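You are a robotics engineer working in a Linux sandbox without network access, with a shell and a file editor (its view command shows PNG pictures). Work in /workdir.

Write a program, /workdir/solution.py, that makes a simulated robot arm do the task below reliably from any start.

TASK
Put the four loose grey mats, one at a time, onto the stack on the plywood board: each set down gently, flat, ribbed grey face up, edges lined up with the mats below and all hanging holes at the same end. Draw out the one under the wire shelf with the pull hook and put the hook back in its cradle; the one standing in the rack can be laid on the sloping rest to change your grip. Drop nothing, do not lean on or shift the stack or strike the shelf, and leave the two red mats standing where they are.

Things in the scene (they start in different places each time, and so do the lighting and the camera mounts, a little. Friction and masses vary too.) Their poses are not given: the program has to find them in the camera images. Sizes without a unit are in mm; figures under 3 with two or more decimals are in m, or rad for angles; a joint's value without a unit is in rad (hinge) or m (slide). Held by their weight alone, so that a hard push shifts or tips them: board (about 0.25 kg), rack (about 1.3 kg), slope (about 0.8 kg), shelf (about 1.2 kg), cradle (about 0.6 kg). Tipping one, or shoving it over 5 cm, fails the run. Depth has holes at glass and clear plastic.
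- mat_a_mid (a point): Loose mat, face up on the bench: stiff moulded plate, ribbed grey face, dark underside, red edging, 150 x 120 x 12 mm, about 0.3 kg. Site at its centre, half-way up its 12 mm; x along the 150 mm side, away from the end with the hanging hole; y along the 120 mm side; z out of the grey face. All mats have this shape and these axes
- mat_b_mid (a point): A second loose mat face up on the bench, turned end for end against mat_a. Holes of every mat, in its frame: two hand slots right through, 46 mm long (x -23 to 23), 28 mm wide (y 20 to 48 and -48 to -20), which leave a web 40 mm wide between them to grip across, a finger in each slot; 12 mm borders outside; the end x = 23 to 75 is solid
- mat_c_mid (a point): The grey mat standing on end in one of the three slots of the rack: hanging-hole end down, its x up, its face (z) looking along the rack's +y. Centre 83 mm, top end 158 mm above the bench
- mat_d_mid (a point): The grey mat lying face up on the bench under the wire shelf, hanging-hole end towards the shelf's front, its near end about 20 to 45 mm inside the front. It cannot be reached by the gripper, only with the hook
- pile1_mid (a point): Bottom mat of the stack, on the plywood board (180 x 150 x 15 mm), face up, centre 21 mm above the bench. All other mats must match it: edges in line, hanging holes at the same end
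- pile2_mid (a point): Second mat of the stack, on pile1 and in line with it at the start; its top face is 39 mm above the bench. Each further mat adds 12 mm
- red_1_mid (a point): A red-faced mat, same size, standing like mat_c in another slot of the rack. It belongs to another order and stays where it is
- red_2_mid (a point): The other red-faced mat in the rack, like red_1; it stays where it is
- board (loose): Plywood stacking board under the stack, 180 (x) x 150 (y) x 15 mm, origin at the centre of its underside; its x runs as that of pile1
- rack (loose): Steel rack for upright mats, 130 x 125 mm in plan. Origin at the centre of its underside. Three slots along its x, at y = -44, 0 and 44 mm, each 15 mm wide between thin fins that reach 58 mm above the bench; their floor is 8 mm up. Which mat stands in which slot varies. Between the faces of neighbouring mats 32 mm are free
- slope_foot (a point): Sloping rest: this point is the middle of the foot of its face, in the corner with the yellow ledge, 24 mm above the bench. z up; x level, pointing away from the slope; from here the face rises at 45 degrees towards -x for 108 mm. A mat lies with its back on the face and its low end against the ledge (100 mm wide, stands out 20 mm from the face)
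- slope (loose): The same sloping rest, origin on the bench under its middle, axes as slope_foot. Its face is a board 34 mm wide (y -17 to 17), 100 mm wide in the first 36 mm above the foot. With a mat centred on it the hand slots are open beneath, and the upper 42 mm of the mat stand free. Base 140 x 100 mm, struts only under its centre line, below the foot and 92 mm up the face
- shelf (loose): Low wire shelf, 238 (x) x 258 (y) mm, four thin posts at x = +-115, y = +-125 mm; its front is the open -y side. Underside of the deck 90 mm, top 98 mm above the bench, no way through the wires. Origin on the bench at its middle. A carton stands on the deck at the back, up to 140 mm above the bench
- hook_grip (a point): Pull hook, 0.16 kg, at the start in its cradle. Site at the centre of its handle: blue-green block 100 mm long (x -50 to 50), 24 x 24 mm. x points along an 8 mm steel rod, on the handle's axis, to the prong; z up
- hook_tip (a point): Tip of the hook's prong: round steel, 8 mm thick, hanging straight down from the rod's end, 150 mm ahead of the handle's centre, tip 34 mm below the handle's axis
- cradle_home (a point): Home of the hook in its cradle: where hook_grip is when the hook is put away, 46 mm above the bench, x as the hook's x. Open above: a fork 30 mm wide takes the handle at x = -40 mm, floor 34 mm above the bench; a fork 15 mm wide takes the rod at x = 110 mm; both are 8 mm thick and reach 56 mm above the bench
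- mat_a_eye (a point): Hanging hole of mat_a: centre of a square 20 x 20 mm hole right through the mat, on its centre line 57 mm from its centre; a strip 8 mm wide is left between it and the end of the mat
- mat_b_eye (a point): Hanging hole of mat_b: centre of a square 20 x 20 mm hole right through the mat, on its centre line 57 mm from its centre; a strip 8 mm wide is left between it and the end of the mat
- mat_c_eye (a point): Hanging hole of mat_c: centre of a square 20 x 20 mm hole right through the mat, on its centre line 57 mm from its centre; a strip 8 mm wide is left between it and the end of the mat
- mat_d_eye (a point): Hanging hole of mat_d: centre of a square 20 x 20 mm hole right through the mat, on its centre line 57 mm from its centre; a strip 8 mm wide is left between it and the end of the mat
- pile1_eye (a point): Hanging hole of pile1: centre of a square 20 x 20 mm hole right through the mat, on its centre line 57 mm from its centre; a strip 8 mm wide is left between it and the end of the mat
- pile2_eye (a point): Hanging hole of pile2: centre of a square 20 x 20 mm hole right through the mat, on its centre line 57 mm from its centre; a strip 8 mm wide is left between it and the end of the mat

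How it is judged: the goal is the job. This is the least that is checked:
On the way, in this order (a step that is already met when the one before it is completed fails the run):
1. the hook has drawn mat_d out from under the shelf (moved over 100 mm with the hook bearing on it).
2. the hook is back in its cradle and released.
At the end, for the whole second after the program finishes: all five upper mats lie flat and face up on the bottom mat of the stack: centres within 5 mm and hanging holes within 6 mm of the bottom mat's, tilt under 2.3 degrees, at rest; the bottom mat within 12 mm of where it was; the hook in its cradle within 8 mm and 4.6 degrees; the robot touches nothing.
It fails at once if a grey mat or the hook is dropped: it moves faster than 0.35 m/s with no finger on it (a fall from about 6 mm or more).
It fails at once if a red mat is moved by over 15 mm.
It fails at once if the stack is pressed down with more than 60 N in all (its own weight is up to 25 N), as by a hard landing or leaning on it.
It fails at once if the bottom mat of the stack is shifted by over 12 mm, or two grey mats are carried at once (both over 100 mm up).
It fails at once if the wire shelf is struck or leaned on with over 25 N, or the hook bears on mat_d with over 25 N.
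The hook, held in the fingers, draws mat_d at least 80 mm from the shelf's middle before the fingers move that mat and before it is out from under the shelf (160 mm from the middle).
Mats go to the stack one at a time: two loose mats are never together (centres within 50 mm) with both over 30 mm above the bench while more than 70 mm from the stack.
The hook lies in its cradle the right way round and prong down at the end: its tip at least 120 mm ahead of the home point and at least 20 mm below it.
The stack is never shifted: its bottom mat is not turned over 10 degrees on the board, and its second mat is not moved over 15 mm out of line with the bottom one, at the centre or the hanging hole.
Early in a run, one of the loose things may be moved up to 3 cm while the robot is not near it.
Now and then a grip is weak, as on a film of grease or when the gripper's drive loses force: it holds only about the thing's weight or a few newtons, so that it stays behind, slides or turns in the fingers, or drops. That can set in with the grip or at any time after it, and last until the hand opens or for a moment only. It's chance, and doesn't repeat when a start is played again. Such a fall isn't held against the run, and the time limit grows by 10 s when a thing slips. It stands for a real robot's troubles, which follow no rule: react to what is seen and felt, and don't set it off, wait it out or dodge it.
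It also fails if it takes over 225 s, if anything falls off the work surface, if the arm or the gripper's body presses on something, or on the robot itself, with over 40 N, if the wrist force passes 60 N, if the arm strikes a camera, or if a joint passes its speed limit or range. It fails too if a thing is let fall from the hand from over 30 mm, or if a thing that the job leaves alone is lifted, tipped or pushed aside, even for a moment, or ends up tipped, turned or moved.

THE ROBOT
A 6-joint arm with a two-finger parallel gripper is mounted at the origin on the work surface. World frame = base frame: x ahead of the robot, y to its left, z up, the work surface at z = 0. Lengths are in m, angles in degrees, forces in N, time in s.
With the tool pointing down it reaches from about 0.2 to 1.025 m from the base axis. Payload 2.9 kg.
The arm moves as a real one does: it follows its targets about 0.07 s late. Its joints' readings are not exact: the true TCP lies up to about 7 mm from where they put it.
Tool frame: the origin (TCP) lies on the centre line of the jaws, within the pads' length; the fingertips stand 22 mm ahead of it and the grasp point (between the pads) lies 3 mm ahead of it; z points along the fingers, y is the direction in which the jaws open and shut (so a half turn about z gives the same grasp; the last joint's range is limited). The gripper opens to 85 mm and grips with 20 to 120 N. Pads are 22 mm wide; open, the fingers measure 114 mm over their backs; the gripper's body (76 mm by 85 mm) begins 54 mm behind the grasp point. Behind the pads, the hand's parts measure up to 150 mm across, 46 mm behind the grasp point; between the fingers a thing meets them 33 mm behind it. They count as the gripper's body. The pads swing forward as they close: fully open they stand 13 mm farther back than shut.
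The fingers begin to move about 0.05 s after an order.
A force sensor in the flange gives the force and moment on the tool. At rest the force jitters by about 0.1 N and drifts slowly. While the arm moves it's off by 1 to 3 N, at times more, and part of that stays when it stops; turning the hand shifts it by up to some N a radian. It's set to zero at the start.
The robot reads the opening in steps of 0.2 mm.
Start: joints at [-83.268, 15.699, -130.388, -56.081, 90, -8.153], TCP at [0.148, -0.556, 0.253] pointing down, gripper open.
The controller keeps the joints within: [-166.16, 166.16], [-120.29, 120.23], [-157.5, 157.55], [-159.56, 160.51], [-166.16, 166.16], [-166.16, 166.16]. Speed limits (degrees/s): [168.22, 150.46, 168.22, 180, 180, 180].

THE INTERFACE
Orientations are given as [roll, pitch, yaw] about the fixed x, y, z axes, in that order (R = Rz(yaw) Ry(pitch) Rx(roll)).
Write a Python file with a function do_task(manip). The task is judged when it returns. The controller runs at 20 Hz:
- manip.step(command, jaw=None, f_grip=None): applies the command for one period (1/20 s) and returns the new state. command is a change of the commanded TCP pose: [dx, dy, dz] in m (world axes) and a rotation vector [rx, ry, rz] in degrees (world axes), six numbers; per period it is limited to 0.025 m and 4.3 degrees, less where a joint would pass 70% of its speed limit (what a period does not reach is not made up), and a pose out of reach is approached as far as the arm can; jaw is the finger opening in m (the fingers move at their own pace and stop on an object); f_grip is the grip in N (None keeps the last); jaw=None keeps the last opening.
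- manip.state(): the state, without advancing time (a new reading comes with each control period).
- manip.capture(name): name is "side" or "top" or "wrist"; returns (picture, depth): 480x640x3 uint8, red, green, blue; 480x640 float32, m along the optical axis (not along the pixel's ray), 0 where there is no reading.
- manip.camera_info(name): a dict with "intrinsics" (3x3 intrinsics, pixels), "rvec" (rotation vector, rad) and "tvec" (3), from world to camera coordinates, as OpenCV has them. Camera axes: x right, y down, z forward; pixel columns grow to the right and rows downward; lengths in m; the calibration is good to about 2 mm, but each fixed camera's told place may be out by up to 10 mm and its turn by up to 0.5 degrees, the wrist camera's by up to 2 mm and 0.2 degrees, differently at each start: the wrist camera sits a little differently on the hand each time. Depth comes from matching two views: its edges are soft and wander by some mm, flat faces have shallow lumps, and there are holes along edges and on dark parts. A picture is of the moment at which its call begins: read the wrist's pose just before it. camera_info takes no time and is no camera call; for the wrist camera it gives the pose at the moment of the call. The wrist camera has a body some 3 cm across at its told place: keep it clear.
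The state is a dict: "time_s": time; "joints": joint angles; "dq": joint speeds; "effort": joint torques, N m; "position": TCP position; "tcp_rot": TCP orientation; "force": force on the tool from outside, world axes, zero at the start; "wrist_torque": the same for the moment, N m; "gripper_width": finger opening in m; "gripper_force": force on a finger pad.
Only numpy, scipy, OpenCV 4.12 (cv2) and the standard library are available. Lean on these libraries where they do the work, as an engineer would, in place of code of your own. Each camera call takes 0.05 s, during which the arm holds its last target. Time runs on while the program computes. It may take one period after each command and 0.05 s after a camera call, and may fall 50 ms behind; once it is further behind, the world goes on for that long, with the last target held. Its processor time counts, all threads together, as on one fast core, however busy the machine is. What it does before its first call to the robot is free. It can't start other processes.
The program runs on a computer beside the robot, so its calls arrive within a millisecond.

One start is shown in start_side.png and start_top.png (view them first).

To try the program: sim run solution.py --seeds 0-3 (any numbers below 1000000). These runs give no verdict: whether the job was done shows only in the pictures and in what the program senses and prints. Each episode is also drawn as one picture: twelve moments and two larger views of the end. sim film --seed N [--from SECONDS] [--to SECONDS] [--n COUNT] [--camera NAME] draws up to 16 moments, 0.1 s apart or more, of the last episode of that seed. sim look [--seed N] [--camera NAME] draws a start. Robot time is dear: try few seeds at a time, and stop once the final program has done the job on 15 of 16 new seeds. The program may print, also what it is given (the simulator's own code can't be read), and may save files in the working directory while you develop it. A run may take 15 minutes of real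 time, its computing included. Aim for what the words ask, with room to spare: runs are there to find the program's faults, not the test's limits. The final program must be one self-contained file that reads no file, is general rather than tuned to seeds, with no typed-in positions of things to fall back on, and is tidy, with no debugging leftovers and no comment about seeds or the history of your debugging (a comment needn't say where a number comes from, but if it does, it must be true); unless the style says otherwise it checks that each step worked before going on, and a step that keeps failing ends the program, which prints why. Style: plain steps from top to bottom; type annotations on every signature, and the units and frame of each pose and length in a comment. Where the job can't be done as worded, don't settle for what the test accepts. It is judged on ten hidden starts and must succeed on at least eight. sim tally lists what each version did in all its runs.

```bash
cd /workdir; ls -la; sim --help; nproc; free -g; python3 -V; python3 -c "import matplotlib; print(matplotlib.__version__)"
```

View /workdir/start_side.png

View /workdir/start_top.png

```text
total 776
drwxr-xr-x  3 agent agent   4096 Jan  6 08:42 .
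drwxr-xr-x 23 root  root    4096 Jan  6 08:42 ..
drwxr-xr-x  2 agent agent   4096 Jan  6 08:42 pics
-rw-r--r--  1 agent agent 417902 Jan  1  1970 start_side.png
-rw-r--r--  1 agent agent 359076 Jan  1  1970 start_top.png
usage: sim [-h] {run,look,film,tally} ...

positional arguments:
  {run,look,film,tally}

options:
  -h, --help            show this help message and exit
4
               total        used        free      shared  buff/cache   available
Mem:               7           0           7           0           0           7
Swap:              0           0           0
Python 3.13.15
Traceback (most recent call last):
  File "<string>", line 1, in <module>
    import matplotlib; print(matplotlib.__version__)
    ^^^^^^^^^^^^^^^^^
ModuleNotFoundError: No module named 'matplotlib'
```

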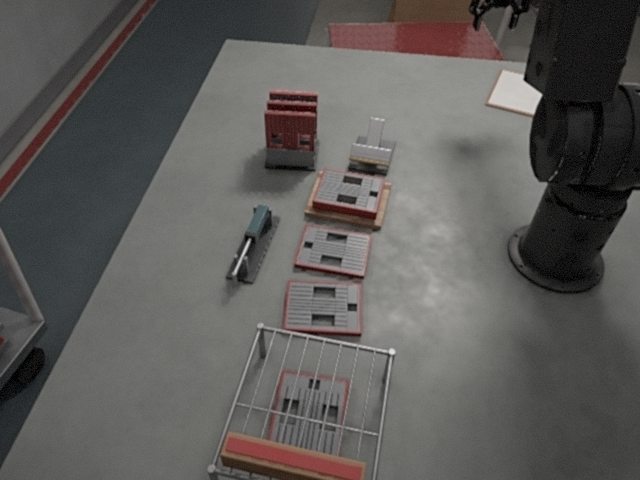

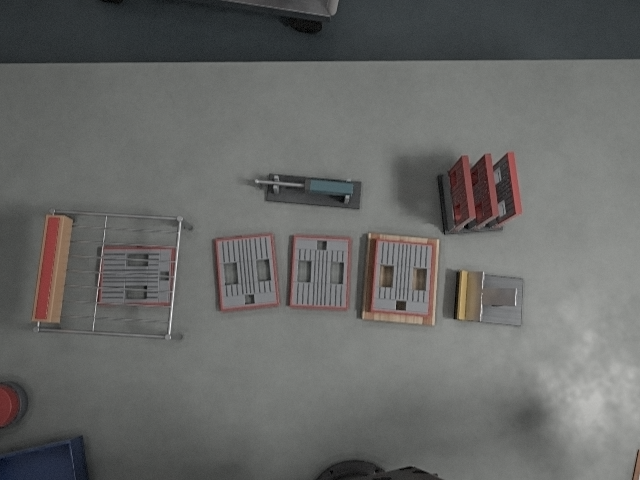

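```bash
cd /workdir; ls pics; for c in run look film tally; do sim $c --help; done; for s in 1 2 3 4 5 6; do sim look --seed $s --camera top; done; sim look --seed 1 --camera wrist; ls pics; python3 -c "import cv2, scipy, numpy; print(cv2.__version__, scipy.__version__, numpy.__version__)"
```

```text
usage: sim run [-h] [--seeds SEEDS] [--film] program

positional arguments:
  program

options:
  -h, --help     show this help message and exit
  --seeds SEEDS
  --film
usage: sim look [-h] [--seed SEED] [--camera CAMERA]

options:
  -h, --help       show this help message and exit
  --seed SEED
  --camera CAMERA
usage: sim film [-h] [--seed SEED] [--from START] [--to STOP] [--n N]
                [--camera CAMERA]

options:
  -h, --help       show this help message and exit
  --seed SEED
  --from START
  --to STOP
  --n N
  --camera CAMERA
usage: sim tally [-h] [program]

positional arguments:
  program

options:
  -h, --help  show this help message and exit
picture: /workdir/pics/look_1.png
picture: /workdir/pics/look_2.png
picture: /workdir/pics/look_3.png
picture: /workdir/pics/look_4.png
picture: /workdir/pics/look_5.png
picture: /workdir/pics/look_6.png
picture: /workdir/pics/look_7.png
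look_1.png
look_2.png
look_3.png
look_4.png
look_5.png
look_6.png
look_7.png
4.12.0 1.16.1 2.3.5
```

```bash
cd /workdir; python3 -c "
import cv2,numpy as np
im=[cv2.imread(f'pics/look_{i}.png') for i in range(1,8)]
print([i.shape for i in im])
im=[cv2.resize(i,(640,480)) for i in im]
cv2.imwrite('m.png',np.vstack([np.hstack(im[:3]),np.hstack(im[3:6])]))"
```

View /workdir/m.png

View /workdir/pics/look_7.png

```text
[(480, 640, 3), (480, 640, 3), (480, 640, 3), (480, 640, 3), (480, 640, 3), (480, 640, 3), (480, 640, 3)]
```

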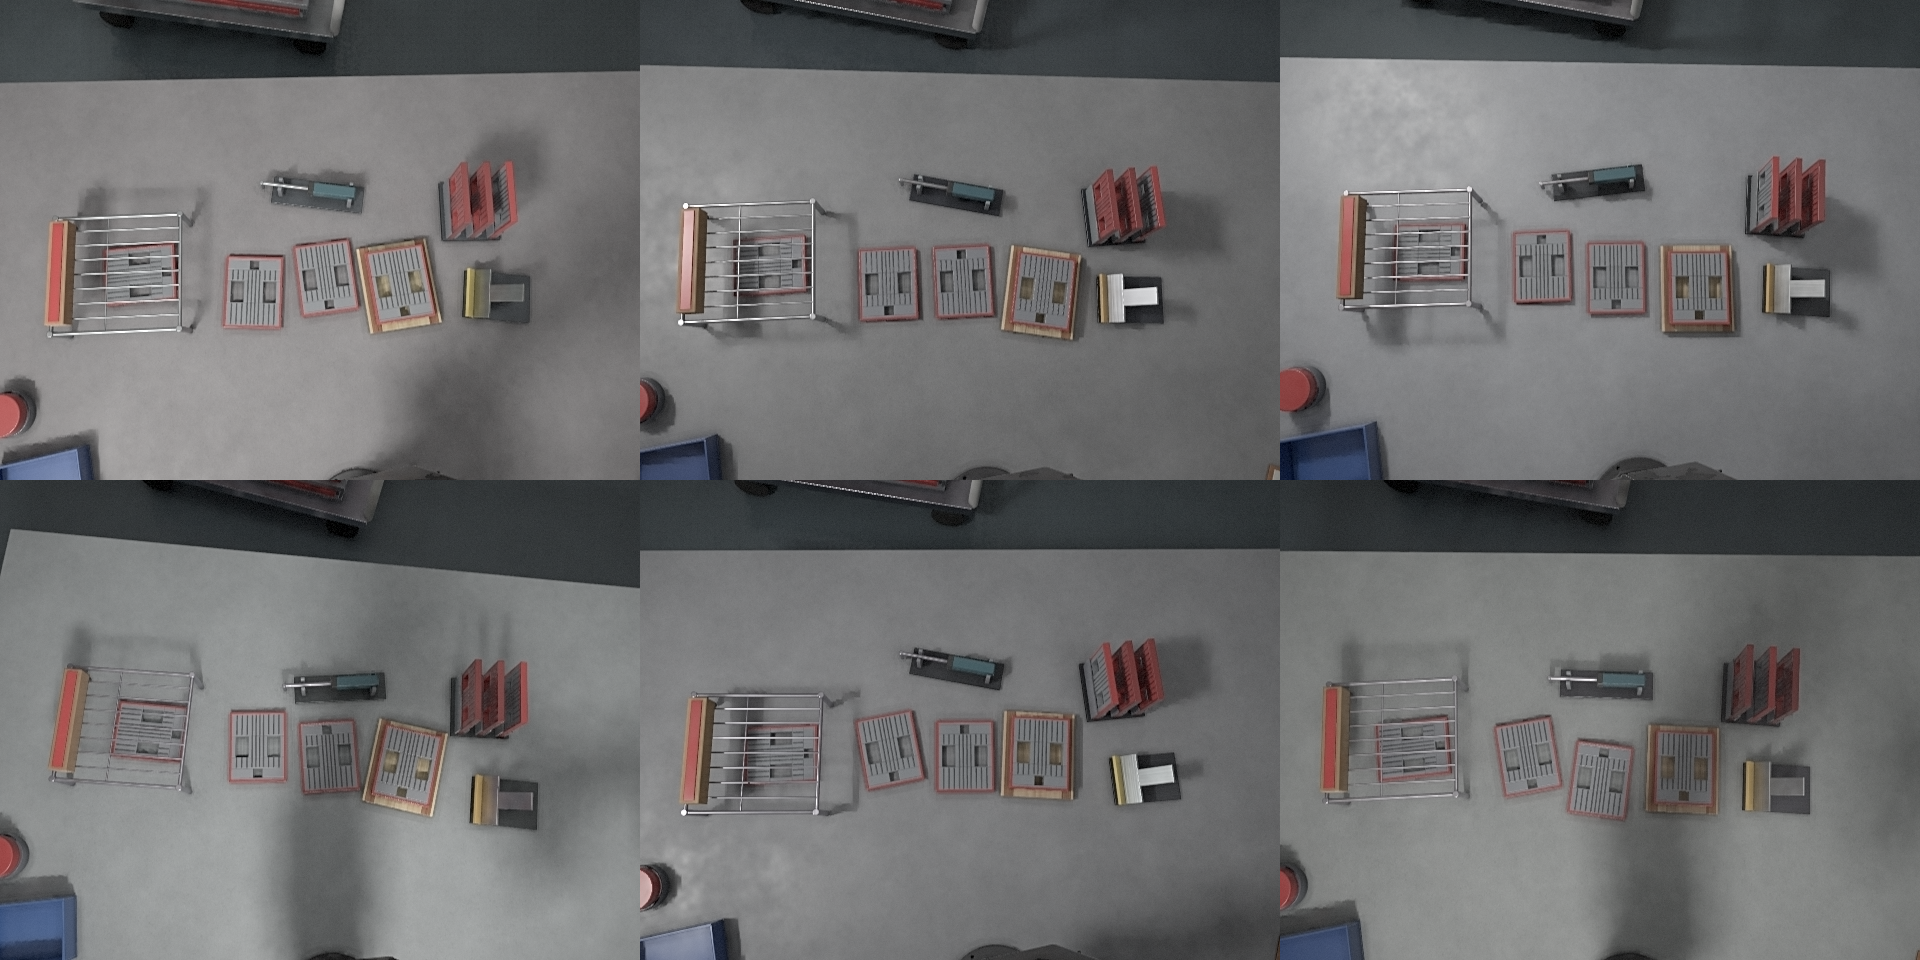

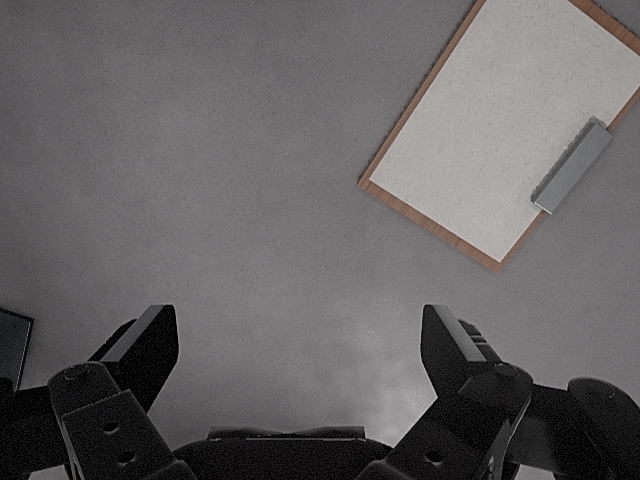

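```bash
cd /workdir; mkdir -p d; cat > p0.py <<'E'
import numpy as np, pickle, cv2
from scipy.spatial.transform import Rotation as Ro
np.set_printoptions(precision=4,suppress=True)
def do_task(m):
    s=m.state(); print(s)
    out={}
    for n in ['top','side','wrist']:
        ci=m.camera_info(n); im,d=m.capture(n); out[n]=(im,d,ci,s)
        R=cv2.Rodrigues(np.array(ci['rvec'],float))[0]; c=-R.T@np.array(ci['tvec']).ravel()
        print(n,ci,c,R.T)
        if n=='wrist':
            Rt=Ro.from_euler('xyz',s['tcp_rot'],degrees=True).as_matrix()
            print('in tool',Rt.T@(c-s['position']),Rt.T@R.T)
    pickle.dump(out,open('d/p0.pkl','wb'))
E
sim run p0.py --seeds 0
```

```text
seed 0: ran (1.45 s)
  peaks (forces smoothed over 0.04 s; joint_speed as a share of its limit): {'wrist_N': 0.03, 'joint_speed': 0.0}
  printed:
    {'time_s': 0.0, 'joints': array([ -83.2681,   15.7159, -130.4155,  -56.0621,   90.0002,   -8.1536]), 'dq': array([ 0.0248, -0.0102, -0.033 , -0.0501, -0.0452,  0.0003]), 'effort': array([  0.0007, -40.205 ,  27.4938,  -6.347 ,   0.0011,   0.0017]), 'position': array([ 0.1476, -0.5553,  0.2528]), 'tcp_rot': array([-179.99  ,    0.0686,  -75.1145]), 'force': array([0., 0., 0.]), 'wrist_torque': array([-0.    , -0.0006,  0.0004]), 'gripper_force': 0.0, 'gripper_width': 0.08544600000000001}
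    top {'intrinsics': array([[574.6854,   0.    , 320.4742],
           [  0.    , 574.6854, 241.8998],
           [  0.    ,   0.    ,   1.    ]]), 'rvec': array([ 2.1135, -2.1347,  0.2022]), 'tvec': array([0.0655, 0.5541, 1.117 ])} [0.3368 0.0637 1.2006] [[-0.0101 -0.9824  0.1864]
     [-0.9999  0.0097 -0.0033]
     [ 0.0014 -0.1864 -0.9825]]
    side {'intrinsics': array([[546.7926,   0.    , 305.7277],
           [  0.    , 546.7926, 234.9342],
           [  0.    ,   0.    ,   1.    ]]), 'rvec': array([ 0.2847, -2.8285,  1.1922]), 'tvec': array([0.5482, 0.0879, 1.168 ])} [0.4043 0.8671 0.8702] [[-0.9812 -0.1465  0.1254]
     [-0.1921  0.6841 -0.7037]
     [ 0.0173 -0.7146 -0.6994]]
    wrist {'intrinsics': array([[409.4135,   0.    , 315.5504],
           [  0.    , 409.4135, 236.9802],
           [  0.    ,   0.    ,   1.    ]]), 'rvec': array([-0.4001,  3.0513,  0.4232]), 'tvec': array([-0.0043,  0.5185,  0.5352])} [ 0.1618 -0.624   0.3739] [[-0.9662 -0.2482 -0.0697]
     [-0.2578  0.9297  0.263 ]
     [-0.0005  0.2721 -0.9623]]
    in tool [ 0.0698  0.0039 -0.1211] [[ 0.0009 -0.9626 -0.271 ]
     [ 1.      0.001  -0.0001]
     [ 0.0003 -0.271   0.9626]]
1 run
```

```bash
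cd /workdir; cat > u.py <<'E'
import numpy as np, pickle, cv2
from scipy.spatial.transform import Rotation as Ro
np.set_printoptions(precision=4,suppress=True,linewidth=160)
def cloud(d,ci):
    K=ci['intrinsics'];R=cv2.Rodrigues(np.array(ci['rvec'],float))[0];t=np.array(ci['tvec']).ravel()
    v,u=np.mgrid[:480,:640]
    P=np.stack([(u-K[0,2])/K[0,0]*d,(v-K[1,2])/K[1,1]*d,d],-1)
    return (P-t)@R
def hm(d,ci,lo=-.02,hi=.18):
    z=cloud(d,ci)[...,2]
    o=cv2.applyColorMap(np.clip((z-lo)/(hi-lo)*255,0,255).astype(np.uint8),cv2.COLORMAP_TURBO);o[d==0]=0
    return o
E
python3 -c "
from u import *
o=pickle.load(open('d/p0.pkl','rb'))
rows=[]
for n in ['top','side','wrist']:
    im,d,ci,s=o[n]; rows.append(np.hstack([im[...,::-1],hm(d,ci,-.02,.12)]))
cv2.imwrite('m.png',np.vstack(rows))
im,d,ci,s=o['top'];P=cloud(d,ci)
for u,v in [(135,275),(247,272),(320,272),(400,278),(490,297),(330,187),(485,190),(300,120),(300,400),(600,200)]: print(u,v,P[v,u])
"
```

View /workdir/m.png

```text
135 275 [0.4971 0.4492 0.0039]
247 272 [0.4998 0.2134 0.0134]
320 272 [0.4987 0.0614 0.0104]
400 278 [ 0.4806 -0.1008  0.0413]
490 297 [ 0.4394 -0.2782  0.0507]
330 187 [0.6817 0.0382 0.0126]
485 190 [ 0.6507 -0.2711  0.0878]
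300 120 [ 0.8431  0.1026 -0.0076]
300 400 [ 0.2394  0.1046 -0.0047]
600 200 [ 0.6519 -0.5466 -0.0046]
```

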